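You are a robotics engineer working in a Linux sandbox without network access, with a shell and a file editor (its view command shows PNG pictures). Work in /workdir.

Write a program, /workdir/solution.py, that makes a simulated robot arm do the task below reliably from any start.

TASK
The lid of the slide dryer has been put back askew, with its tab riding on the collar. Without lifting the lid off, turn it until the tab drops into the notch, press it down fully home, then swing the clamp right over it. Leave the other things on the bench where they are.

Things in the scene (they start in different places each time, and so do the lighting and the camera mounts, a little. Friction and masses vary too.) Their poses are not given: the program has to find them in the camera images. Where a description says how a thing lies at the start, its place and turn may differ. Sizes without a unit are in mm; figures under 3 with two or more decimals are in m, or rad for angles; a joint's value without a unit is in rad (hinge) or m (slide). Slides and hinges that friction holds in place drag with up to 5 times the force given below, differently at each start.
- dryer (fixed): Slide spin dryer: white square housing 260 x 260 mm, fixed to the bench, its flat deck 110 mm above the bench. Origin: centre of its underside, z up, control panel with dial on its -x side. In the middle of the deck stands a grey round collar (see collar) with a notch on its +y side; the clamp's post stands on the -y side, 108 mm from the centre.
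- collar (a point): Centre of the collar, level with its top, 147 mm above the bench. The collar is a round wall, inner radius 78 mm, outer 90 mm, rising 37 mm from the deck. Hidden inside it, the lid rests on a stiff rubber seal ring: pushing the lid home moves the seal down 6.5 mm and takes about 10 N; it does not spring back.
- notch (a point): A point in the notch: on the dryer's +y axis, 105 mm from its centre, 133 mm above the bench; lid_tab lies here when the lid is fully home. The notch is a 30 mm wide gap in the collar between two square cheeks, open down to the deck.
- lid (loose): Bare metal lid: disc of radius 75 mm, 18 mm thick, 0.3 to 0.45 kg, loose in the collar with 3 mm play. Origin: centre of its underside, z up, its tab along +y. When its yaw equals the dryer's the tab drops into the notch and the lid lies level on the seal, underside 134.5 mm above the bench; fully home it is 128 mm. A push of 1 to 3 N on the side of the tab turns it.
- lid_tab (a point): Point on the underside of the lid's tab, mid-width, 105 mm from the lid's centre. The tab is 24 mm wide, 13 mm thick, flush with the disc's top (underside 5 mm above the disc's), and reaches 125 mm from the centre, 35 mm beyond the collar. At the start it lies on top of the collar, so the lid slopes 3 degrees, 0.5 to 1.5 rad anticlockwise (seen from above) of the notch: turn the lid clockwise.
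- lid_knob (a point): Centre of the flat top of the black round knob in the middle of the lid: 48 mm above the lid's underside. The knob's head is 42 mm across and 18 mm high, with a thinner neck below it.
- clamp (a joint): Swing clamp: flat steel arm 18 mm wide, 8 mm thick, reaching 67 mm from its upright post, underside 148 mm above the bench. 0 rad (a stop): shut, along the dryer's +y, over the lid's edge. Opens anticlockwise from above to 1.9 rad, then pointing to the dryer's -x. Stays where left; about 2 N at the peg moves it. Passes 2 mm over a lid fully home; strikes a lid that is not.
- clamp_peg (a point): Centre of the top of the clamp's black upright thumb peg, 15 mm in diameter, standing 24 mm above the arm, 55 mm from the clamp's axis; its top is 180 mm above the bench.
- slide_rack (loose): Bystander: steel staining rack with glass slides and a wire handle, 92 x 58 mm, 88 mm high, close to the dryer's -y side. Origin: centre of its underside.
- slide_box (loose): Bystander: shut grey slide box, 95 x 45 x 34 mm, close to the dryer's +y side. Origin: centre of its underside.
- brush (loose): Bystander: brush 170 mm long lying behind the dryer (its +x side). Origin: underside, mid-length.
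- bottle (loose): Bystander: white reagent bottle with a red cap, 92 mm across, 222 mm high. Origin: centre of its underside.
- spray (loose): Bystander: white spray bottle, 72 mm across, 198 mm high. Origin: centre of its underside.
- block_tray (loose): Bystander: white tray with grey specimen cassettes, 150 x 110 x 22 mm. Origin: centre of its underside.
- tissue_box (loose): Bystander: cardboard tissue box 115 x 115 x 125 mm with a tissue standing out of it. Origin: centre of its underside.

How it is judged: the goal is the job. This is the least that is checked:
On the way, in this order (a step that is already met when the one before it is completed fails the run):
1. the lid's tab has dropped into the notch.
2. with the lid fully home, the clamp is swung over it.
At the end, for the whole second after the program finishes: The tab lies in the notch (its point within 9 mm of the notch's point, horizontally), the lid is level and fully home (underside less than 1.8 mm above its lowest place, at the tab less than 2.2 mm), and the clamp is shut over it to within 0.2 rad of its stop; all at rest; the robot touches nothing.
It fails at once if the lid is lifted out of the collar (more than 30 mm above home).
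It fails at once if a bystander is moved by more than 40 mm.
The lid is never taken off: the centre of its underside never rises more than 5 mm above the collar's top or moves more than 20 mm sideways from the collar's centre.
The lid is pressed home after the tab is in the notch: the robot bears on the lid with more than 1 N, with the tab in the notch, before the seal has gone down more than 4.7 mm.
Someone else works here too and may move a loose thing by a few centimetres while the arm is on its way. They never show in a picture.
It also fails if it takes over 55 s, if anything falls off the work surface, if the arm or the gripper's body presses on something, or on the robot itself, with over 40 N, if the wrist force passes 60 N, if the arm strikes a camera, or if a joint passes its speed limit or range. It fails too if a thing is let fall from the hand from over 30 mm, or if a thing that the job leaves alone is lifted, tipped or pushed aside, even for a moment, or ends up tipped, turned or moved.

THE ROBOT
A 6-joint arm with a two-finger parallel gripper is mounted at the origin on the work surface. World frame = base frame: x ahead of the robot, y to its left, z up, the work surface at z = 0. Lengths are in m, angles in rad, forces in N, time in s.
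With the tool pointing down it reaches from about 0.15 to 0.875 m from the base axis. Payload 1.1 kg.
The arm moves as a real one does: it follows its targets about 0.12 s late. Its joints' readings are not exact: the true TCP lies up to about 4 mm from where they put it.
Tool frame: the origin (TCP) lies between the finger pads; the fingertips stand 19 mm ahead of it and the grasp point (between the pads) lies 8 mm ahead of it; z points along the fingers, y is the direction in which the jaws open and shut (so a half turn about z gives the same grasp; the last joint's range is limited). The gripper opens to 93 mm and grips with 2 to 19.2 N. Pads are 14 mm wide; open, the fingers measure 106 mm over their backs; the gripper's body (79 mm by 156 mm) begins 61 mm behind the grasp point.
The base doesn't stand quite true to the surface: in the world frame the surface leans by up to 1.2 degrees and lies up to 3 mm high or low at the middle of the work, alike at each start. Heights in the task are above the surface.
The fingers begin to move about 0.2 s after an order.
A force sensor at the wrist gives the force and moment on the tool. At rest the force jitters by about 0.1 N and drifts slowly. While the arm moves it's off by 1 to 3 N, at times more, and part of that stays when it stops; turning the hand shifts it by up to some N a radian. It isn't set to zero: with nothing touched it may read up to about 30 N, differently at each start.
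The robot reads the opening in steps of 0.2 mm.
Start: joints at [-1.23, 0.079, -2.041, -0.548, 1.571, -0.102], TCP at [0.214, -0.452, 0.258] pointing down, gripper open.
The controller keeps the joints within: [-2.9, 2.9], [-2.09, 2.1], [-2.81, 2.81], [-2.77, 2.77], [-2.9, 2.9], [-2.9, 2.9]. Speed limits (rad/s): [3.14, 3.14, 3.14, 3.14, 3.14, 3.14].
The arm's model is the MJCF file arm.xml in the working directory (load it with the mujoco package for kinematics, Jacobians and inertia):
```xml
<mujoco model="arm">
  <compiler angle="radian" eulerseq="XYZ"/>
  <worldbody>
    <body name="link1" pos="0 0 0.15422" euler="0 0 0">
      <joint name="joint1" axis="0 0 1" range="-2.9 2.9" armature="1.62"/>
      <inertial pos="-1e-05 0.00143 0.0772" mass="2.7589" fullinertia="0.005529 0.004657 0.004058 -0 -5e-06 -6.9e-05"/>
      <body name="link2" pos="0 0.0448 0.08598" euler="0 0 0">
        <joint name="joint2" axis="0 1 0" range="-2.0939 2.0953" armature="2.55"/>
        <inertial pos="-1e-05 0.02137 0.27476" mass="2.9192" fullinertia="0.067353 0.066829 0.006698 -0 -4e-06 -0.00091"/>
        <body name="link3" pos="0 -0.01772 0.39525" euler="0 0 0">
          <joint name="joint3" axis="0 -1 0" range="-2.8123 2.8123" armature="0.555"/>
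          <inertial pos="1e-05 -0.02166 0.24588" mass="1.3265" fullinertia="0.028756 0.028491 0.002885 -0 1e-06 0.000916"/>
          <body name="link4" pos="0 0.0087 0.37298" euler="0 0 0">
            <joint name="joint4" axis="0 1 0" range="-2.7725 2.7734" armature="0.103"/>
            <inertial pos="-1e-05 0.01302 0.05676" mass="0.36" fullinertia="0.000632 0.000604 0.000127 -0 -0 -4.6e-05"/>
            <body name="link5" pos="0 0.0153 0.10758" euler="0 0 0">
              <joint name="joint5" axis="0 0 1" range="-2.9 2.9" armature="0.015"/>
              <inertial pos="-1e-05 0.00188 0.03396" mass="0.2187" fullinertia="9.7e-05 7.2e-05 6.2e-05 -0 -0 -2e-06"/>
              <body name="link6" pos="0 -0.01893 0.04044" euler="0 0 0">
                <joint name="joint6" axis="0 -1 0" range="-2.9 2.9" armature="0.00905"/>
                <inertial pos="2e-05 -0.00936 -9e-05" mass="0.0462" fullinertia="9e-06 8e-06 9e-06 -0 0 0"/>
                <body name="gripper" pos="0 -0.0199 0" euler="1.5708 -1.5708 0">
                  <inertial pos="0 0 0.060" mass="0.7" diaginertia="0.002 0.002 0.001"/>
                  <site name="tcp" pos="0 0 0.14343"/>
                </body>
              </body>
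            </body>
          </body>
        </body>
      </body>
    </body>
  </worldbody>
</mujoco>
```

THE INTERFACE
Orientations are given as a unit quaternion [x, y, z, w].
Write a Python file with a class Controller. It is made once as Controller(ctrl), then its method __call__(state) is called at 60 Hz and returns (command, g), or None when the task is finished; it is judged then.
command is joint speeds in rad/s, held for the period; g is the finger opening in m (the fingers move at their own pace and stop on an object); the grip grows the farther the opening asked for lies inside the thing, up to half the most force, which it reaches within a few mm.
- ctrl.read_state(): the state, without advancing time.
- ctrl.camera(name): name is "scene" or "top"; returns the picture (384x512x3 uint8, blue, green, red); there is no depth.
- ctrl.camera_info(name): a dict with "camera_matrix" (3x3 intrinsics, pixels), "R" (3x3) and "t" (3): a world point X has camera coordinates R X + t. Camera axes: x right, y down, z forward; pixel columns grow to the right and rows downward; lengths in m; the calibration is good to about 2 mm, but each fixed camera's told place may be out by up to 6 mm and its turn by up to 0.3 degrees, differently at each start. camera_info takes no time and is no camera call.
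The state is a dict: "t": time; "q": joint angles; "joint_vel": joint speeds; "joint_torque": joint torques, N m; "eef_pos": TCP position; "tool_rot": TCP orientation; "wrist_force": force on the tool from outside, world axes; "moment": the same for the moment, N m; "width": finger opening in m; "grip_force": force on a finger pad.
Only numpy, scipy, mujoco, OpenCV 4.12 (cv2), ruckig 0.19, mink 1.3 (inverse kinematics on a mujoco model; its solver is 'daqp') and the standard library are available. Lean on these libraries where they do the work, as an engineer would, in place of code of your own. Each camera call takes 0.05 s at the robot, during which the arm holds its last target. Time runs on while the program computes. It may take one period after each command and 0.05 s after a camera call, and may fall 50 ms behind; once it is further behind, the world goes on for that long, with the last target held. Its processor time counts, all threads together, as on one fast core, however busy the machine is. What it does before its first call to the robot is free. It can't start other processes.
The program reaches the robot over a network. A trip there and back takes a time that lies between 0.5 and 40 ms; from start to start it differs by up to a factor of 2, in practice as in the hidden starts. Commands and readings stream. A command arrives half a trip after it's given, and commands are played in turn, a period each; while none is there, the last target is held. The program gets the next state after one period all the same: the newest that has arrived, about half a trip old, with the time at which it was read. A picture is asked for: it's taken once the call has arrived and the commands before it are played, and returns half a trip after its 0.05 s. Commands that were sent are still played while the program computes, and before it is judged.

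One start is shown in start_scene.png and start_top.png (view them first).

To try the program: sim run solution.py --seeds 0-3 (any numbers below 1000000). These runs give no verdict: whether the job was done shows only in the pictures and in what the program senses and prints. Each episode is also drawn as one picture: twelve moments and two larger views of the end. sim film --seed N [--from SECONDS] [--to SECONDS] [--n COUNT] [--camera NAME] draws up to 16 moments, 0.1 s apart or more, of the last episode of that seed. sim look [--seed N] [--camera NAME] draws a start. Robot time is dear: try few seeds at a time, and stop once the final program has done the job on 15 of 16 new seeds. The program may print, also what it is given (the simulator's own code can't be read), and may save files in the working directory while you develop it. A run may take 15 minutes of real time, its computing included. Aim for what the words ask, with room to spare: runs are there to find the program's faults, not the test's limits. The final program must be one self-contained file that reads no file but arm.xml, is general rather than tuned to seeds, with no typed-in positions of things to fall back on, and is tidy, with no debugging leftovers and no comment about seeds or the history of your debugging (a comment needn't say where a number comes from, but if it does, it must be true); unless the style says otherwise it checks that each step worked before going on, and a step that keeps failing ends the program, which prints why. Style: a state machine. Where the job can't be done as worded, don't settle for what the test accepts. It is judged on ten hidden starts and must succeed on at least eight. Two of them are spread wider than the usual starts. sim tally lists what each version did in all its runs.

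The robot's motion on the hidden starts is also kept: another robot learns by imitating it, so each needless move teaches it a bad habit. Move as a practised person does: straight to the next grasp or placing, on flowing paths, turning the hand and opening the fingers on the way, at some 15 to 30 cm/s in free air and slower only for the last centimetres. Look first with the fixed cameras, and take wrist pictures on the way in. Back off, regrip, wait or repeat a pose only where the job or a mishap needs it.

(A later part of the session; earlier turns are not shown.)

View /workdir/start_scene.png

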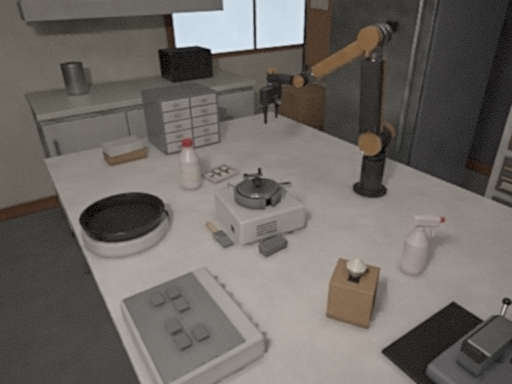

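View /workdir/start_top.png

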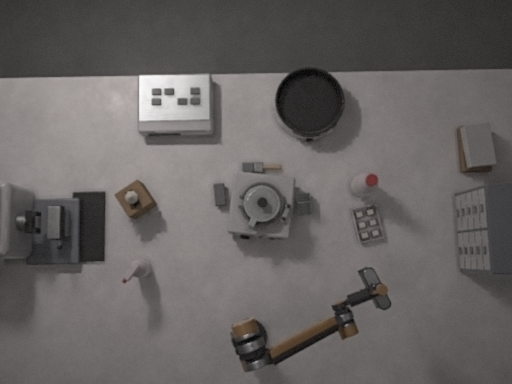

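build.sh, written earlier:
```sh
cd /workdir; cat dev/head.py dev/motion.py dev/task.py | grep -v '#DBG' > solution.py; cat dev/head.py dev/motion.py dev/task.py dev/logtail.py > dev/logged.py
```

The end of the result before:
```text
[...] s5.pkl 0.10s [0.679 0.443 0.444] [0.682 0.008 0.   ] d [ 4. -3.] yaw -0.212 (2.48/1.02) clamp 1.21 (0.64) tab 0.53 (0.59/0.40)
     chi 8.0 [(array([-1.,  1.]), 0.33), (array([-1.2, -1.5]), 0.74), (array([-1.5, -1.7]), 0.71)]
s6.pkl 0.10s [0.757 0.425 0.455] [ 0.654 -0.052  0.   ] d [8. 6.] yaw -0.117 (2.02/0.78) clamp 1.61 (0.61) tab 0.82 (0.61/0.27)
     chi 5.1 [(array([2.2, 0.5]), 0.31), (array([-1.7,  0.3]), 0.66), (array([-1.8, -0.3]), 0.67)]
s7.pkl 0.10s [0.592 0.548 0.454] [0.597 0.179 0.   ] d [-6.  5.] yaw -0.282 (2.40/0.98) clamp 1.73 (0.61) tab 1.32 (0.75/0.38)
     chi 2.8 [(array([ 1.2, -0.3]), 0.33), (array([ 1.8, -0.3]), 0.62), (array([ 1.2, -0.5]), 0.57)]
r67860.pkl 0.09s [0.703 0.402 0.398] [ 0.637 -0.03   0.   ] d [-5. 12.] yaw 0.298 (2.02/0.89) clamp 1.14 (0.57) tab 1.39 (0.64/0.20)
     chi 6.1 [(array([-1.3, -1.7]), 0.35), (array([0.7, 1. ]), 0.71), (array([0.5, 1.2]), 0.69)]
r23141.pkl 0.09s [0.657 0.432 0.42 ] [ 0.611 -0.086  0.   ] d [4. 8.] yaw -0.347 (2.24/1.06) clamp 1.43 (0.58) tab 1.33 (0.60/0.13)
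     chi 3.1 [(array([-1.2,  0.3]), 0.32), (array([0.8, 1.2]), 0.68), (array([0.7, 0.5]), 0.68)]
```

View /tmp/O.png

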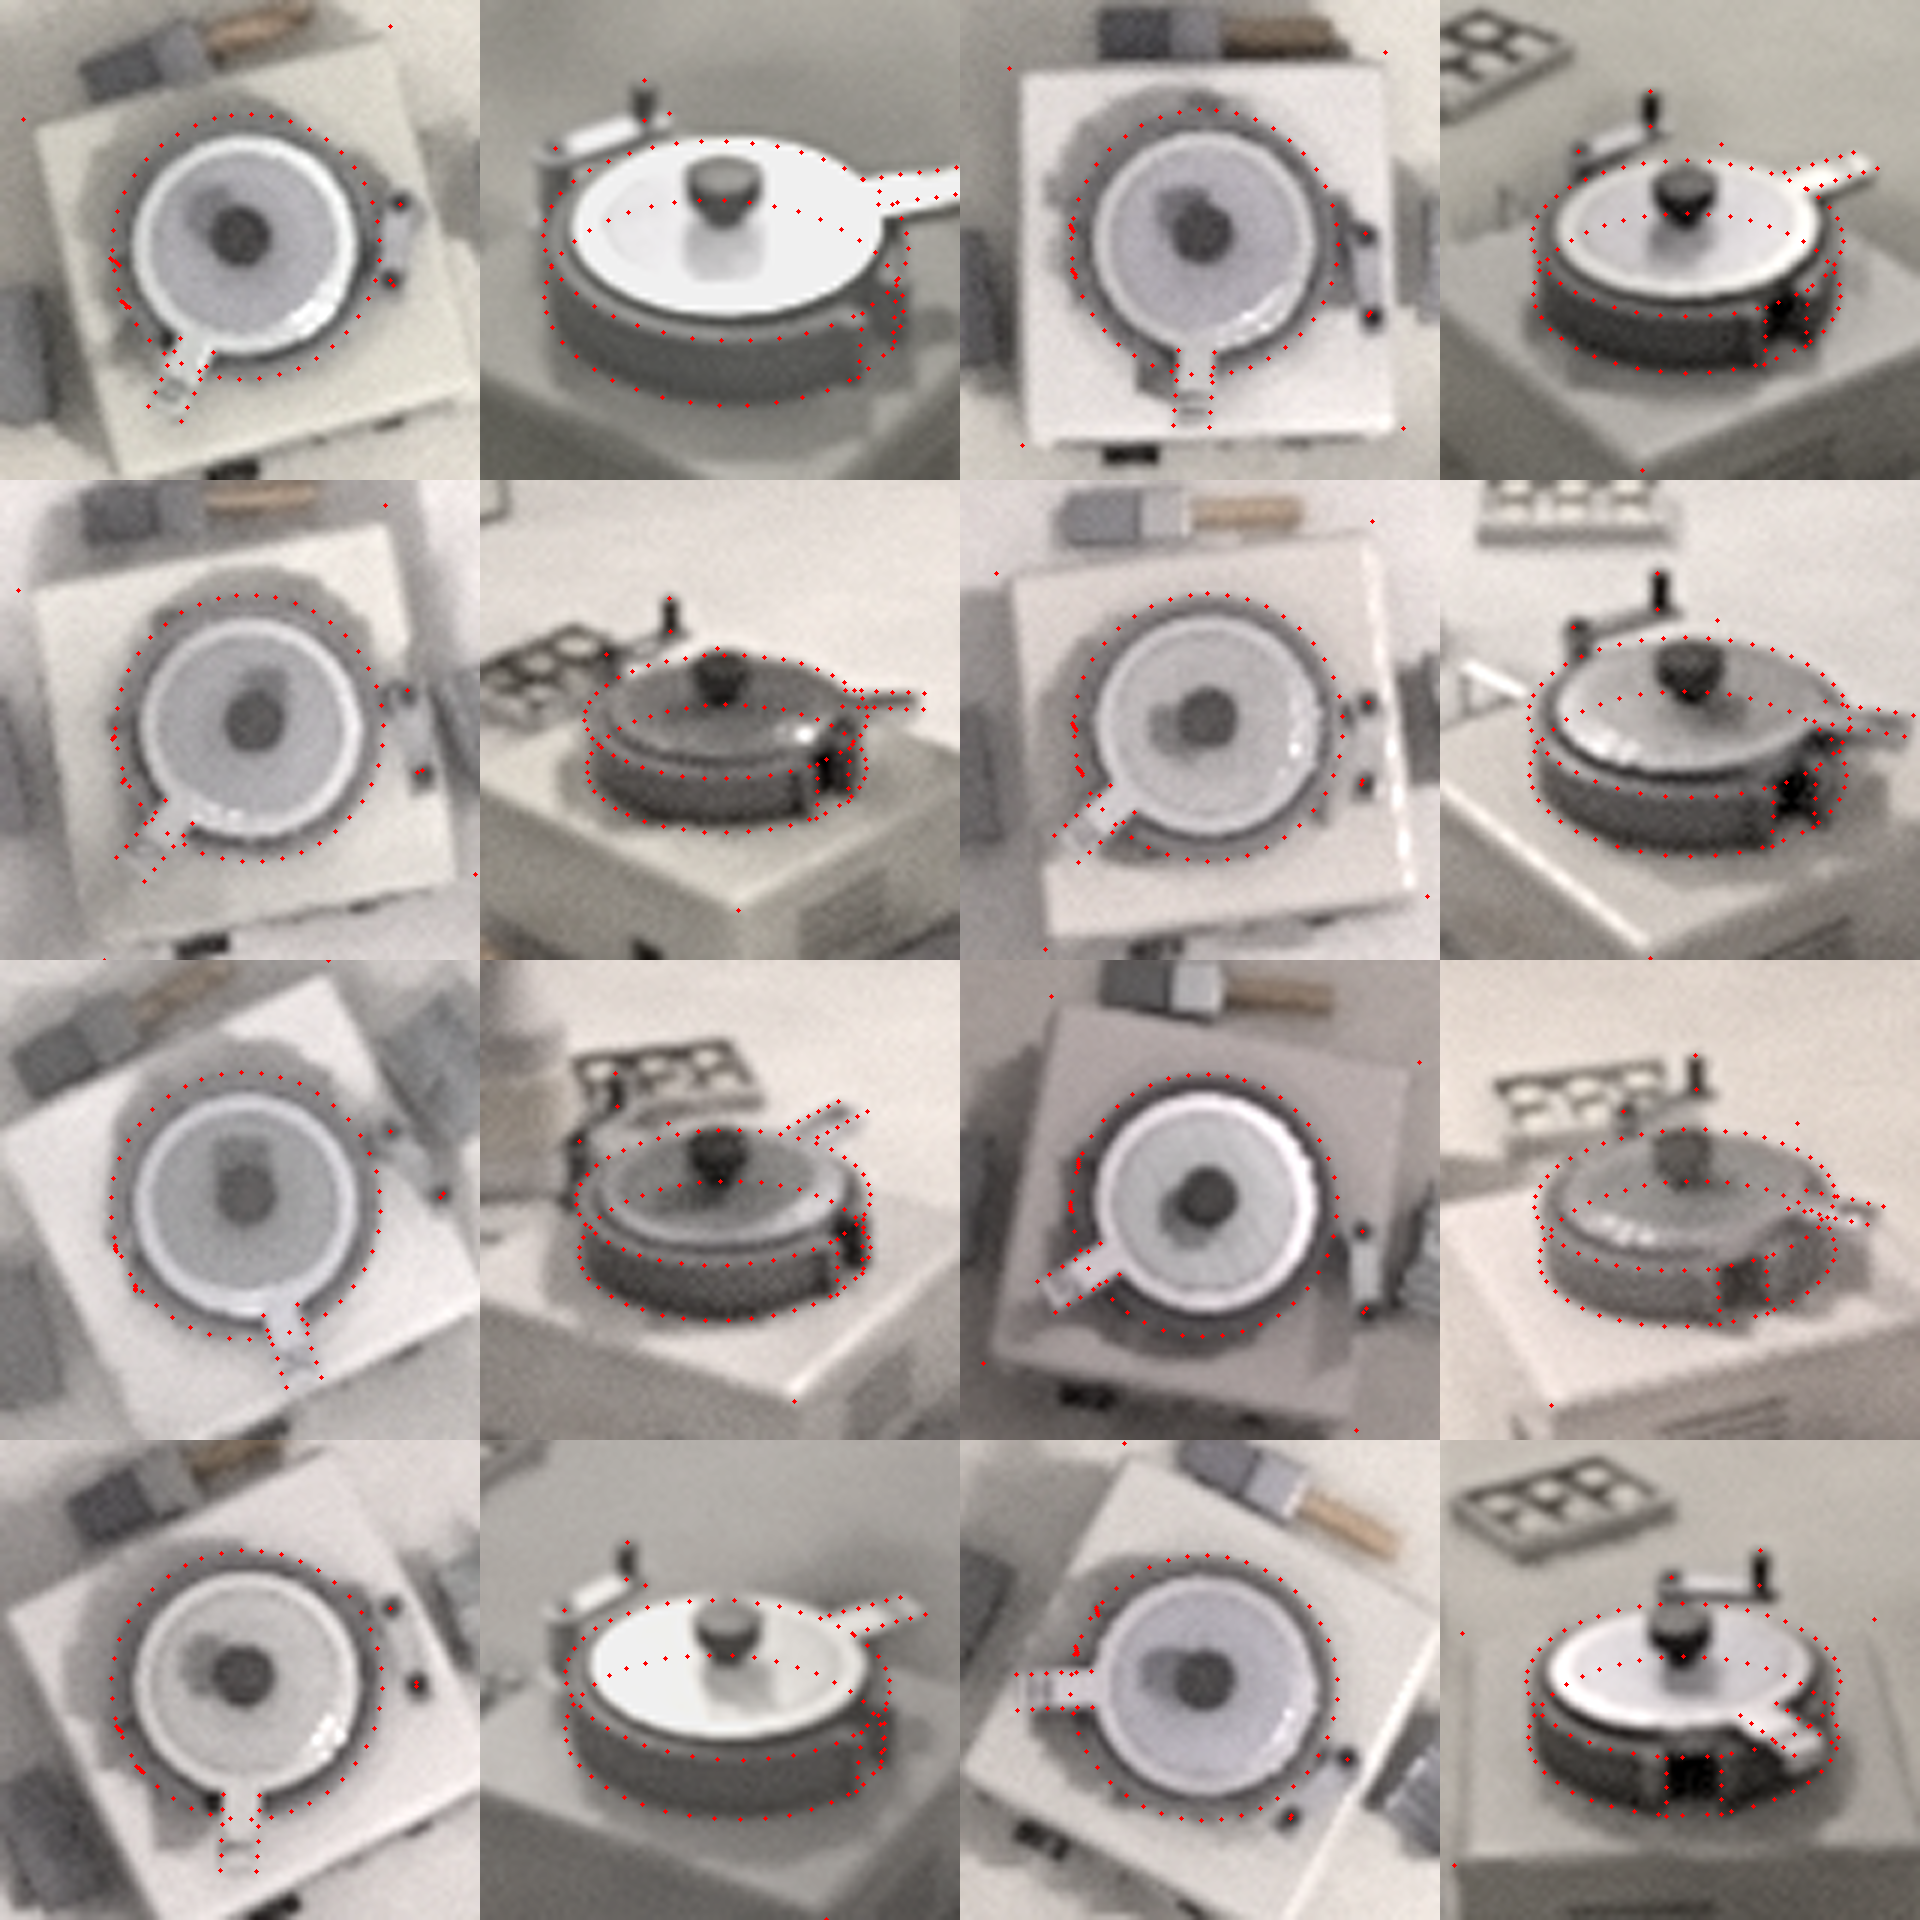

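```bash
cd /workdir; sh dev/build.sh; python - <<'E'
import pickle
from solution import *
d=pickle.load(open('data/s0.pkl','rb')); R=[]
class C:
    def camera_info(s,n): return d['top_info']
    def camera(s,n): return cv2.imread(f'data/look/top_{k}.png')
for k in range(20,60):
    T=View(C(),'top'); c,m=search_lid(T); c,f=grid_search(lambda c:outline_score(T,c,True),c,.01)
    D=Dryer.__new__(Dryer); D.top_centre=c; D.yaw=-.15; R.append([m,f,D.tab_angle(T)[1],*c[:2]])
print(np.min(R,0).round(2),np.max(R,0).round(2))
E
tail -8 dev/fault.py | grep -n "" | head -1; (cat dev/logged.py; tail -7 dev/fault.py) > /tmp/f.py; cp /tmp/f.py dev/fault.py; sim run dev/fault.py --seeds 50
```

```bash
cd /workdir; sleep 2; cat solution.py
```

```text
[ 0.54  0.4   0.58  0.49 -0.18] [0.8  0.57 0.76 0.69 0.16]
1:        return r
seed 50: ran (29.4 s)
  peaks (forces smoothed over 0.04 s; joint_speed as a share of its limit): {'wrist_N': 48.56, 'joint_speed': 0.28}
  printed:
    id 20057 [0.571 0.071 0.   ] yaw 0.48 tab 1.06 clamp 1.40 chi 6.1
    turn_lid failed: the tab was not felt to stop
      turn_lid ends t=5.03 [-52.9  96.9 139. ] 
      recover ends t=7.71 [-551.3 -295.7  237.6] 
    id 20057 [0.571 0.071 0.   ] yaw 0.48 tab 0.31 clamp 1.38 chi 6.1
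      turn_lid ends t=12.07 [-14.3 109.7 138.8] 
      press_lid ends t=16.48 [  0.9  -0.2 176.3] sunk 5.2
    shut_clamp failed: the clamp was not felt to stop
      shut_clamp ends t=20.28 [-26.8 -65.3 150.8] 
      recover ends t=22.75 [-550.9 -297.1  235.5] 
    id 20057 [0.571 0.071 0.   ] yaw 0.48 tab 0.31 clamp 0.29 chi 6.1
    done: tab in the notch, lid home, clamp at its stop
      shut_clamp ends t=27.45 [-14.9 -58.9 150.1] 
      withdraw ends t=28.08 [-22.7 -61.2 207.9] 
seed 50 drawn, picture: /workdir/pics/film_30_50.png
1 run
```

```text
"""Seat the slide dryer's lid and clamp it.

The two fixed cameras locate the dryer, the lid's tab and the clamp. The shut
fingers then push the tab round the outside of the collar until it is caught in
the notch, press the lid home by its knob and sweep the clamp over it.
"""
from collections import Counter, deque
from itertools import chain

import cv2
import mink
import mujoco
import numpy as np
from ruckig import InputParameter, OutputParameter, Result, Ruckig
from scipy.interpolate import BPoly
from scipy.ndimage import map_coordinates
from scipy.spatial.transform import Rotation

# The dryer's dimensions (m); heights are above the bench.
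HOUSING_HALF, DECK_Z = 0.130, 0.110
COLLAR_R, COLLAR_Z, NOTCH_HALF = 0.090, 0.147, 0.015
LID_R, LID_TOP_Z, LID_ASKEW_TOP_Z = 0.075, 0.1525, 0.156
TAB_HALF, TAB_REACH, TAB_RIDING_TOP_Z = 0.012, 0.125, 0.161
KNOB_R, KNOB_Z, KNOB_ASKEW_Z = 0.021, 0.1825, 0.186
SEAL_TRAVEL = 0.0065
POST_Y, CLAMP_HALF, CLAMP_TOP_Z, CLAMP_OPEN = -0.108, 0.009, 0.156, 1.9
PEG_ARM, PEG_R, PEG_Z = 0.055, 0.0075, 0.180

# The robot's dimensions (m); the cap and the foot are measured from pictures.
TIP_AHEAD, FINGER_HALF, FINGER_CORNER = 0.019, 0.007, 0.010
CAP_BEHIND_TCP, CAP_R, FOOT_R = 0.198, 0.022, 0.072

# Motion (m, rad, s) and forces (N).
PERIOD = 1 / 60
ACCELERATION, JERK, JOINT_SPEED = 0.9, 20.0, 2.0
TRAVEL_SPEED, HOP_SPEED, PUSH_SPEED, MEET_SPEED, FEEL_SPEED = 0.30, 0.20, 0.10, 0.05, 0.016
TOUCH_FORCE, STOP_FORCE, FIRM_FORCE = 2.5, 4.0, 8.0  # rises that mean knob, stop, seal bottomed
BUMP_LIMIT, CLAMP_LIMIT, PRESS_LIMIT = 20.0, 30.0, 52.0

STOP_EARLY, STOP_LATE = 0.008, 0.013  # how far from its expected place a stop may be felt
MAX_TRIES = 3
PIXEL_NOISE = 0.4
UP = np.array([0.0, 0.0, 1.0])


def xyz(x, y, z):
    return np.stack(np.broadcast_arrays(x, y, z), -1).astype(float)


def ring(radius, angles, z):
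    return xyz(radius * np.cos(angles), radius * np.sin(angles), z)


def turned(points, angle):
    """Points turned anticlockwise about z; broadcasts over an array of angles."""
    x, y, z = np.moveaxis(np.asarray(points, float), -1, 0)
    c, s = np.cos(angle), np.sin(angle)
    return xyz(c * x - s * y, s * x + c * y, z)


# ------------------------------------------------------------------ vision

def sample(image, pixels):
    return map_coordinates(image, [pixels[..., 1], pixels[..., 0]], order=1, mode="nearest")


def saturate(step):
    """Squash a difference of logarithms to +-1, so that no single glint or shadow dominates."""
    return step / (np.abs(step) + 0.3)


def grid_search(score, best, span):
    """Maximise a score over x and y, coarse to fine."""
    k = np.linspace(-1, 1, 13)
    offsets = xyz(k[:, None], k, 0).reshape(-1, 3)
    for reach in (span, span / 6):
        candidates = best + reach * offsets
        scores = score(candidates)
        best = candidates[scores.argmax()]
    return best, scores.max()


class View:
    """A fresh picture from one camera, sampled at world points."""

    def __init__(self, ctrl, name):
        info = ctrl.camera_info(name)
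        matrix, rot, shift = (np.asarray(info[k]) for k in ("camera_matrix", "R", "t"))
        self.linear = matrix @ rot
        self.eye = -rot.T @ shift
        blue, green, red = cv2.split(ctrl.camera(name).astype(np.float32) + 5)
        self.brightness = np.log(blue + green + red)
        self.orange = np.log(red / blue)

    def pixels(self, points):
        p = (points - self.eye) @ self.linear.T
        return p[..., :2] / p[..., 2:]

    def jacobian(self, point):
        """Pixel motion per metre of a point's motion."""
        return (self.pixels(point + 1e-4 * np.eye(3)) - self.pixels(point)).T / 1e-4

    def at(self, points):
        return sample(self.brightness, self.pixels(points))

    def contrast(self, bright, dark):
        """How much brighter one point is than another."""
        return saturate(self.at(bright) - self.at(dark))

    def outline_shift(self, image, high, low):
        """The pixel shift that best puts an edge between each pair of points, and its match."""
        high, low = self.pixels(high), self.pixels(low)

        def score(shifts):
            shifts = shifts[:, None, :2]
            return saturate(sample(image, high + shifts) - sample(image, low + shifts)).mean(-1)

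        shift, match = grid_search(score, np.zeros(3), 6.0)
        return shift[:2], match

    def bearing(self, point):
        """Compass direction from a point to the camera."""
        return np.arctan2(self.eye[1] - point[1], self.eye[0] - point[0])


def search_lid(top):
    """Rough place and match of the knob-lid-collar rings within the arm's reach."""
    step, half = 0.004, 26
    xs, ys = np.arange(0.1, 1.0, step), np.arange(-0.8, 0.8, step)
    plan = top.at(xyz(xs[:, None], ys, LID_ASKEW_TOP_Z))
    k = np.arange(-half, half + 1) * step
    r = np.hypot(k[:, None], k)
    rings = np.select([r < KNOB_R, r < LID_R, r < COLLAR_R], [-1, 0, -0.5], 0.1)
    rings = cv2.GaussianBlur(rings.astype(np.float32), (0, 0), 0.8)
    match = cv2.matchTemplate(plan, rings, cv2.TM_CCOEFF_NORMED)
    _, best, _, (j, i) = cv2.minMaxLoc(match)
    return xyz(xs[i + half], ys[j + half], 0), best


def outline_score(view, centres, from_above):
    """Match of the round parts' outlines for each candidate centre."""
    centres = centres[:, None]
    facing = view.bearing(centres[0, 0])

    def dark_disc(radius, angles, z, width=0.003):
        return view.contrast(centres + ring(radius + width, angles, z),
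                             centres + ring(radius - width, angles, z)).mean(-1)

    around = np.linspace(0, 2 * np.pi, 48, endpoint=False)
    near = facing + np.linspace(-1.4, 1.4, 24)
    if from_above:
        return (dark_disc(COLLAR_R, near, DECK_Z) + dark_disc(COLLAR_R, near + np.pi, COLLAR_Z)
                + dark_disc(KNOB_R, around, KNOB_ASKEW_Z)
                - 4 * dark_disc(LID_R, around, LID_ASKEW_TOP_Z)) / 7
    flanks = facing + np.repeat([-1.5, 1.5], 8)
    heights = np.tile(np.linspace(DECK_Z, COLLAR_Z, 8), 2)
    gap = view.contrast(centres + ring(LID_R - 0.004, near, LID_ASKEW_TOP_Z),
                        centres + ring(LID_R + 0.001, near, COLLAR_Z + 0.002)).mean(-1)
    # The lid is darker than what lies behind it, or brighter when it glares.
    far_rim = np.abs(dark_disc(LID_R, near + np.pi, LID_ASKEW_TOP_Z, 0.005))
    return (dark_disc(COLLAR_R, near, DECK_Z, 0.005) + dark_disc(COLLAR_R, flanks, heights)
            + gap + far_rim) / 4


def sight_wrist_cap(top, tcp, tool):
    """The orange cap above the last joint, as (place, pixel shift, match)."""
    cap = tcp - CAP_BEHIND_TCP * tool[:, 2]
    around = np.linspace(0, 2 * np.pi, 32, endpoint=False)
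    inner, outer = (cap + ring(CAP_R + d, around, 0) for d in (-0.003, 0.003))
    return cap, *top.outline_shift(top.orange, inner, outer)


def sight_base(scene):
    """The robot's dark foot against the bench, as (place, pixel shift, match)."""
    foot = np.zeros(3)
    near = scene.bearing(foot) + np.linspace(-1.7, 1.7, 32)
    inner, outer = (ring(FOOT_R + d, near, 0) for d in (-0.006, 0.006))
    return foot, *scene.outline_shift(scene.brightness, outer, inner)


def sight_fingertips(scene, tcp, tool, width):
    """The open fingers' dark ends against the bench, as (place, pixel shift, match)."""
    tip = tcp + TIP_AHEAD * tool[:, 2]
    ends = tip + np.array([-1, 1])[:, None, None] * (width + FINGER_HALF) / 2 * tool[:, 1]
    plane = np.array([ring(1, scene.bearing(tip) + np.pi / 2, 0), UP]) / 1000
    inner = np.array([[-2, 5], [2, 5], [-2, 11], [2, 11], [0, 4], [0, 4]]) @ plane
    outer = np.array([[-9, 5], [9, 5], [-9, 11], [9, 11], [0, -5], [0, -5]]) @ plane
    return tip, *scene.outline_shift(scene.brightness, (ends + outer).reshape(-1, 3),
                                     (ends + inner).reshape(-1, 3))


def spot_score(view, places, radius):
    """How much each place looks like a dark round spot seen from above."""
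    around = np.linspace(0, 2 * np.pi, 12, endpoint=False)
    places = places[..., None, :]
    rim = view.contrast(places + ring(radius + 0.003, around, 0),
                        places + ring(radius / 3, around, 0))
    return rim.mean(-1) - 0.5 * rim.std(-1)


def bar_score(view, places, across):
    """How much each place is darker than both its neighbours at +-across."""
    return np.minimum(view.contrast(places + across, places + across / 3),
                      view.contrast(places - across, places - across / 3))


class Dryer:
    """The dryer's pose. Each camera keeps its own centre, which absorbs its mounting error."""

    def __init__(self, top, scene, state):
        rough, match = search_lid(top)
        self.top_centre, top_fit = grid_search(
            lambda c: outline_score(top, c, True), rough, 0.010)
        self.scene_centre, scene_fit = grid_search(
            lambda c: outline_score(scene, c, False), self.top_centre, 0.036)
        self.found = match > 0.35 and top_fit > 0.2 and scene_fit > 0.1
        self.centre = self._triangulate(top, scene, state)
        self.yaw = self._fit_yaw(top, scene)

    def _triangulate(self, top, scene, state):
        """Solve for the centre and both cameras' mounting errors, with the robot as landmark.

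        The unknowns are the centre's offset from top_centre, then a shift and a turn per camera.
        """
        tcp = np.asarray(state["eef_pos"])
        tool = Rotation.from_quat(state["tool_rot"]).as_matrix()
        cameras = [
            (top, self.top_centre, [sight_wrist_cap(top, tcp, tool)]),
            (scene, self.scene_centre,
             [sight_base(scene), sight_fingertips(scene, tcp, tool, state["width"])]),
        ]
        spread = np.array([1, 1, 0.003] + 2 * ([0.003] * 3 + [0.0026] * 3))
        rows, targets = [np.diag(1 / spread)], [np.zeros(15)]
        for k, (view, centre, landmarks) in enumerate(cameras):
            collar = self.top_centre + COLLAR_Z * UP
            sightings = [(collar, view.pixels(centre + COLLAR_Z * UP) - view.pixels(collar), True)]
            sightings += [(place, shift, False) for place, shift, match in landmarks if match > 0.2]
            for place, shift, on_dryer in sightings:
                jac = view.jacobian(place)
                row = np.zeros((2, 15))
                row[:, :3] = jac * on_dryer
                row[:, 3 + 6 * k:9 + 6 * k] = np.hstack(
                    [jac, jac @ np.cross(np.eye(3), place - view.eye)])
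                rows.append(row / PIXEL_NOISE)
                targets.append(shift / PIXEL_NOISE)
        solution = np.linalg.lstsq(np.vstack(rows), np.concatenate(targets), rcond=None)[0]
        return self.top_centre + xyz(*solution[:2], 0)

    def _fit_yaw(self, top, scene):
        """The yaw at which housing edges, clamp post, peg and notch agree best."""
        coarse = np.arange(-np.pi, np.pi, 0.04)
        fine = coarse[self._yaw_score(top, scene, coarse).argmax()] + np.linspace(-0.06, 0.06, 25)
        return fine[self._yaw_score(top, scene, fine).argmax()]

    def _yaw_score(self, top, scene, yaws):
        yaws = yaws[:, None]
        along = np.tile(np.linspace(-0.11, 0.11, 16), 4)
        sides = yaws + np.repeat(np.arange(4) * np.pi / 2, 16)
        inner, outer = (self.top_centre + turned(xyz(HOUSING_HALF + d, along, DECK_Z), sides)
                        for d in (-0.005, 0.003))
        housing = np.abs(top.contrast(inner, outer)).mean(-1)
        post = spot_score(top, self.top_centre + turned([0, POST_Y, CLAMP_TOP_Z], yaws), PEG_R)
        gap = self.scene_centre + turned(xyz(0, 0.084, np.linspace(0.120, 0.134, 4)), yaws)
        notch = bar_score(scene, gap, turned([1.4 * NOTCH_HALF, 0, 0], yaws)).mean(-1)
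        peg = self._peg_score(top, scene, yaws, np.arange(0, CLAMP_OPEN + 0.1, 0.06)).max(-1)
        return 2 * housing + post[:, 0] + 0.5 * notch + peg

    def _peg_score(self, top, scene, yaw, angles):
        pegs = turned(turned([0, PEG_ARM, PEG_Z], angles) + [0, POST_Y, 0], yaw)
        across = ring(PEG_R + 0.003, scene.bearing(self.scene_centre) + np.pi / 2, 0)
        upright = [bar_score(scene, self.scene_centre + pegs - drop * UP, across)
                   for drop in (0.002, 0.008, 0.014)]
        return (spot_score(top, self.top_centre + pegs, PEG_R) + np.mean(upright, 0)) / 2

    def clamp_angle(self, top, scene):
        """The clamp's opening angle and the strength of the match."""
        angles = np.arange(-0.1, CLAMP_OPEN + 0.1, 0.01)
        scores = self._peg_score(top, scene, self.yaw, angles)
        return angles[scores.argmax()], scores.max()

    def tab_angle(self, top):
        """The tab's angle from the notch, where it bridges the dark collar, and the match."""
        angles = np.arange(-0.5, 2.1, 0.01)
        radii = np.linspace(LID_R + 0.004, COLLAR_R - 0.003, 4)

        def strip(x):
            return self.top_centre + turned(xyz(x, np.sqrt(radii**2 - x**2), TAB_RIDING_TOP_Z),
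                                            self.yaw + angles[:, None])

        left, right = (top.contrast(strip(s * (TAB_HALF - 0.005)), strip(s * (TAB_HALF + 0.005)))
                       .mean(-1) for s in (-1, 1))
        scores = (left + right + np.minimum(left, right)) / 3
        # The empty notch also breaks the collar, so a good match elsewhere comes first.
        elsewhere = np.where(np.abs(angles) > 0.12, scores, 0)
        if elsewhere.max() > 0.35:
            scores = elsewhere
        return angles[scores.argmax()], scores.max()

    def world(self, points):
        return self.centre + turned(points, self.yaw)

    def local(self, point):
        return turned(point - self.centre, -self.yaw)


# ------------------------------------------------------------------ motion

def curve(*control_points):
    """Points along a Bezier curve."""
    return BPoly(np.array(control_points)[:, None], [0, 1])(np.linspace(0, 1, 60))


def glide(legs):
    """Yield (point, share done) each period along joined legs of (points, top speed)."""
    points = np.vstack([p for p, _ in legs])
    limits = np.concatenate([np.full(len(p), speed) for p, speed in legs])
    along = np.r_[0, np.cumsum(np.linalg.norm(np.diff(points, axis=0), axis=1))]
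    limits = np.sqrt(limits**2 + ACCELERATION * np.abs(along - along[:, None])).min(axis=1)
    timer, now, then = Ruckig(1, PERIOD), InputParameter(1), OutputParameter(1)
    now.target_position = [along[-1]]
    now.max_acceleration, now.max_jerk = [ACCELERATION], [JERK]
    result = Result.Working
    while result == Result.Working:
        now.max_velocity = [np.interp(now.current_position[0], along, limits)]
        result = timer.update(now, then)
        then.pass_to_input(now)
        done = then.new_position[0]
        yield np.array([np.interp(done, along, axis) for axis in points.T]), done / along[-1]


class Arm:
    """Turns fingertip targets, hand pointing down, into joint speeds, and keeps the readings."""

    def __init__(self):
        self.model = mink.Configuration(mujoco.MjModel.from_xml_path("arm.xml"))
        self.task = mink.FrameTask("tcp", "site", position_cost=1.0, orientation_cost=0.3)
        speeds = {f"joint{i}": JOINT_SPEED for i in range(1, 7)}
        self.limits = [mink.ConfigurationLimit(self.model.model, min_distance_from_limits=0.05),
                       mink.VelocityLimit(self.model.model, speeds)]
        self.forces, self.lift = deque(maxlen=3), 0.0
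        self.state = self.tip = self.target = self.heading = self.tare = None

    def read(self, state):
        tool = Rotation.from_quat(state["tool_rot"]).as_matrix()
        self.tip = state["eef_pos"] + TIP_AHEAD * tool[:, 2]
        self.forces.append(state["wrist_force"])
        if self.state is None:
            self.model.update(np.array(state["q"]))
            self.tare = np.array(state["wrist_force"])
            self.target, self.heading = self.tip, np.arctan2(tool[1, 0], tool[0, 0])
        self.state = state

    @property
    def force(self):
        return np.mean(self.forces, axis=0) - self.tare

    def trim_height(self, height):
        """On a level path, work off the servo's steady error in height."""
        self.lift += 2.0 * PERIOD * np.clip(height - self.tip[2], -0.002, 0.002)

    def drive(self, target):
        """Joint speeds that take the commanded fingertip to the target in one period."""
        self.target = target
        turn = mink.SO3.from_rpy_radians(np.pi, 0.0, self.heading)
        tcp = target + (TIP_AHEAD + self.lift) * UP
        self.task.set_target(mink.SE3.from_rotation_and_translation(turn, tcp))
        speeds = mink.solve_ik(self.model, [self.task], PERIOD, "daqp", 1e-6, limits=self.limits)
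        self.model.integrate_inplace(speeds, PERIOD)
        return speeds


class Sweep:
    """A fingertip's arc that pushes a pivoted bar from a given angle to its stop at zero.

    Angles run anticlockwise from the dryer's +y; the pivot is at the fingertip's height.
    """

    def __init__(self, pivot, yaw, radius, bar_half, bar_angle, run_in):
        self.pivot, self.yaw, self.radius = pivot, yaw, radius
        self.side = np.copysign(1, bar_angle)
        self.stop = self.side * np.arcsin((bar_half + FINGER_HALF) / radius)
        meet = bar_angle + self.side * np.arcsin((bar_half + FINGER_CORNER) / radius)
        self.length = radius * abs(meet - self.stop)
        self.entry = self.length + run_in

    def point(self, to_go):
        """The place on the arc a given distance short of the stop."""
        angle = self.yaw + self.stop + self.side * to_go / self.radius
        return self.pivot + turned([0, self.radius, 0], angle)

    def to_go(self, point):
        x, y, _ = turned(point - self.pivot, -self.yaw - self.stop)
        return self.side * self.radius * np.arctan2(-x, y)

    def outward(self, point):
        offset = (point - self.pivot) * [1, 1, 0]
        return offset / np.linalg.norm(offset)

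    def forward(self, point):
        return self.side * np.cross(self.outward(point), UP)

    def legs(self):
        """Meet the bar gently, push it briskly, and feel for the stop."""
        marks = [self.entry, self.length + 0.004, self.length - 0.006, STOP_EARLY]
        marks = [*np.maximum(marks, marks[-1]), -STOP_LATE]
        speeds = [PUSH_SPEED, MEET_SPEED, PUSH_SPEED, FEEL_SPEED]
        return [(self.point(np.linspace(a, b, 40)), speed)
                for a, b, speed in zip(marks, marks[1:], speeds)]


# ------------------------------------------------------------------ task

class StepFailed(Exception):
    """A step's check did not pass."""


class Controller:
    """State machine: look -> turn_lid -> press_lid -> shut_clamp -> withdraw.

    Each state yields joint speeds and returns the next state. A failed check leads to
    recover, which uncovers the dryer, looks again and repeats the step.
    """

    def __init__(self, ctrl):
        cv2.setNumThreads(1)
        self.ctrl, self.arm = ctrl, Arm()
        self.dryer = self.tab = self.clamp = self.lookout = self.knob_start = self.knob_home = None
        self.relief = np.zeros(3)  # the short move that frees the fingers from what they last pushed
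        self.failures = Counter()
        self.redo = None
        self.enter(self.look)

    def __call__(self, state):
        self.arm.read(state)
        while self.state:
            try:
                return next(self.activity), 0.0
            except StopIteration as finished:
                self.enter(finished.value)
            except StepFailed as failure:
                self.enter(self.after_failure(failure))
        return None

    def enter(self, state):
        self.state, self.activity = state, state and state()

    def after_failure(self, failure):
        name = self.state.__name__
        self.failures[name] += 1
        print(f"{name} failed: {failure}")
        if self.state in (self.recover, self.withdraw):
            print("giving up: the hand cannot get clear")
            return None
        if self.failures[name] >= MAX_TRIES:
            print(f"giving up: {name} failed {MAX_TRIES} times")
            return None if self.state == self.look else self.withdraw
        if self.state == self.look:
            return self.look
        # A lid that will not go home most likely has its tab still on the collar.
        self.redo = self.turn_lid if self.state == self.press_lid else self.state
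        return self.recover

    # States

    def look(self):
        """Find the dryer once, and the tab and the clamp as they now lie."""
        top, scene = View(self.ctrl, "top"), View(self.ctrl, "scene")
        if self.redo is None:
            self.dryer, self.lookout = Dryer(top, scene, self.arm.state), self.arm.target
            if not self.dryer.found:
                raise StepFailed("the dryer is not in the pictures")
        step = self.redo or self.turn_lid
        self.clamp, match = self.dryer.clamp_angle(top, scene)
        if match < 0.15:
            raise StepFailed("the clamp's peg is not in the pictures")
        if step == self.turn_lid:
            self.tab, match = self.dryer.tab_angle(top)
            if match < 0.2:
                raise StepFailed("the lid's tab is not in the picture")
        yield from self.hold(PERIOD)
        return step

    def turn_lid(self):
        """Push the tab's free end round the collar until the notch's far cheek stops it."""
        dryer, start = self.dryer, self.arm.target
        sweep = Sweep(dryer.world([0, 0, COLLAR_Z - 0.008]), dryer.yaw, TAB_REACH - 0.014,
                      TAB_HALF, self.tab, run_in=0.020)
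        # Coming in low and from behind also catches a tab that was moved after the pictures.
        entry = sweep.point(sweep.entry)
        behind = entry - 0.02 * sweep.forward(entry)
        wide = entry - 0.03 * sweep.forward(entry) + 0.06 * sweep.outward(entry)
        swoop = curve(start, xyz(*wide[:2], start[2] + 0.03), wide, behind, entry)
        yield from self.push(swoop, TRAVEL_SPEED, sweep, "tab", BUMP_LIMIT)
        return self.press_lid

    def press_lid(self):
        """Press on the knob until the seal has run its travel and stands firm."""
        arm = self.arm
        knob = self.dryer.world([0, 0, KNOB_Z])
        above = knob + 0.008 * UP
        legs = [(self.hop(above, KNOB_Z + 0.03), HOP_SPEED),
                (curve(above, knob - 0.02 * UP), 1.5 * FEEL_SPEED)]
        free = deque([arm.force], maxlen=15)
        for speeds in self.follow(legs):
            yield speeds
            unloaded = np.median(free, axis=0)
            if arm.tip[2] < above[2] + 0.002 and (arm.force - unloaded)[2] > TOUCH_FORCE:
                break
            free.append(arm.force)
        else:
            raise StepFailed("the fingers missed the knob")
        self.relief = 0.01 * UP
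        if self.knob_start is None:
            self.knob_start = arm.tip[2]

        # The seal may already have given a little under the lid's drop.
        sunk, rest_height, rest_force, resting = 0.0, arm.tip[2], TOUCH_FORCE, 0.0
        while resting < 3.0 and sunk < 2 * SEAL_TRAVEL:
            load, sunk = arm.force - unloaded, self.knob_start - arm.tip[2]
            spare = PRESS_LIMIT - np.linalg.norm(load)
            resting += PERIOD
            if arm.tip[2] < rest_height - 0.0003:
                rest_height, rest_force, resting = arm.tip[2], load[2], 0.0
            low = arm.tip[2] < knob[2] - SEAL_TRAVEL / 2
            slid = sunk > (0.35 if low else 0.65) * SEAL_TRAVEL
            bottomed = slid and load[2] > rest_force + FIRM_FORCE and resting > 0.12
            immovable = (slid or low) and spare < 4.0 and resting > 0.8
            if bottomed or immovable:
                self.knob_home = arm.tip[2]
                return self.shut_clamp
            # Ease off towards the force limit, and give way sideways so as not to skid.
            down = FEEL_SPEED * np.clip(spare / 22.0, -1, 1)
            sideways = np.clip(0.0007 * load[:2], -FEEL_SPEED, FEEL_SPEED)
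            yield arm.drive(arm.target + PERIOD * xyz(*sideways, -down))
        raise StepFailed(f"the lid is not home after going down {1000 * sunk:.1f} mm")

    def shut_clamp(self):
        """Push the clamp's arm at its peg, just above the lid, until it meets its stop."""
        dryer = self.dryer
        bench = self.knob_home + SEAL_TRAVEL - KNOB_Z
        sweep = Sweep(dryer.world([0, POST_Y, bench + COLLAR_Z + 0.004]), dryer.yaw,
                      PEG_ARM - 0.002, CLAMP_HALF, max(self.clamp, 0.0), run_in=0.014)
        entry = sweep.point(sweep.entry)
        hop = self.hop(entry, PEG_Z + 0.03, lead=0.006 * sweep.forward(entry))
        yield from self.push(hop, HOP_SPEED, sweep, "clamp", CLAMP_LIMIT)
        print("done: tab in the notch, lid home, clamp at its stop")
        return self.withdraw

    def withdraw(self):
        """Lift the fingers clear."""
        arm = self.arm
        freed = arm.tip + self.relief
        path = curve(arm.target, freed, freed, xyz(*freed[:2], max(freed[2], KNOB_Z + 0.03)))
        yield from self.follow([(path, HOP_SPEED)])

    def recover(self):
        """Take the hand back out of the cameras' way."""
        yield from self.follow([(self.hop(self.lookout, self.lookout[2]), TRAVEL_SPEED)])
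        self.relief = np.zeros(3)
        return self.look

    # Moves shared by the states

    def hold(self, seconds):
        for _ in range(round(seconds / PERIOD)):
            yield self.arm.drive(self.arm.target)

    def hop(self, goal, height, lead=0.0):
        """A path that frees the fingers, arches towards a height and comes down on a goal."""
        freed, landing = self.arm.tip + self.relief, goal - lead
        rise, fall = xyz(*freed[:2], height), xyz(*landing[:2], height)
        crest = (rise + fall) / 2
        return np.vstack([curve(self.arm.target, freed, freed, rise, rise, crest),
                          curve(crest, fall, fall, landing, goal)])

    def follow(self, legs, force_limit=BUMP_LIMIT):
        """Follow legs, squaring the hand to the dryer on the way; fails on an obstacle."""
        arm = self.arm
        start, heading, under_way = arm.tip, arm.heading, False
        turn = (self.dryer.yaw + np.pi / 2) % np.pi - np.pi / 2 - heading
        for point, share in glide(legs):
            under_way = under_way or np.linalg.norm(arm.tip - start) > 0.003
            force = np.linalg.norm(arm.force)
            if under_way and force > force_limit:
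                self.relief = 0.01 * arm.force / force
                raise StepFailed(f"the fingers were blocked at {arm.tip.round(3)}")
            arm.heading = heading + turn * np.sin(np.pi / 2 * min(share / 0.7, 1))**2
            yield arm.drive(point)

    def push(self, approach, speed, sweep, name, force_limit):
        """Approach, run a sweep, and check that it ends on a firm stop in the right place."""
        arm = self.arm
        drags, arrived = deque([0.0], maxlen=20), False
        moves = self.follow([(approach, speed), *sweep.legs()], force_limit)
        for speeds in chain(moves, self.hold(0.2)):
            yield speeds
            arrived = arrived or np.linalg.norm(arm.tip - approach[-1]) < 0.01
            if not arrived:
                continue
            arm.trim_height(sweep.pivot[2])
            forward = sweep.forward(arm.tip)
            self.relief = -0.01 * forward
            if sweep.to_go(arm.tip) > STOP_EARLY:
                drags.append(-arm.force @ forward)
            elif -arm.force @ forward > np.median(drags) + STOP_FORCE:
                return
        raise StepFailed(f"the {name} was not felt to stop")
```

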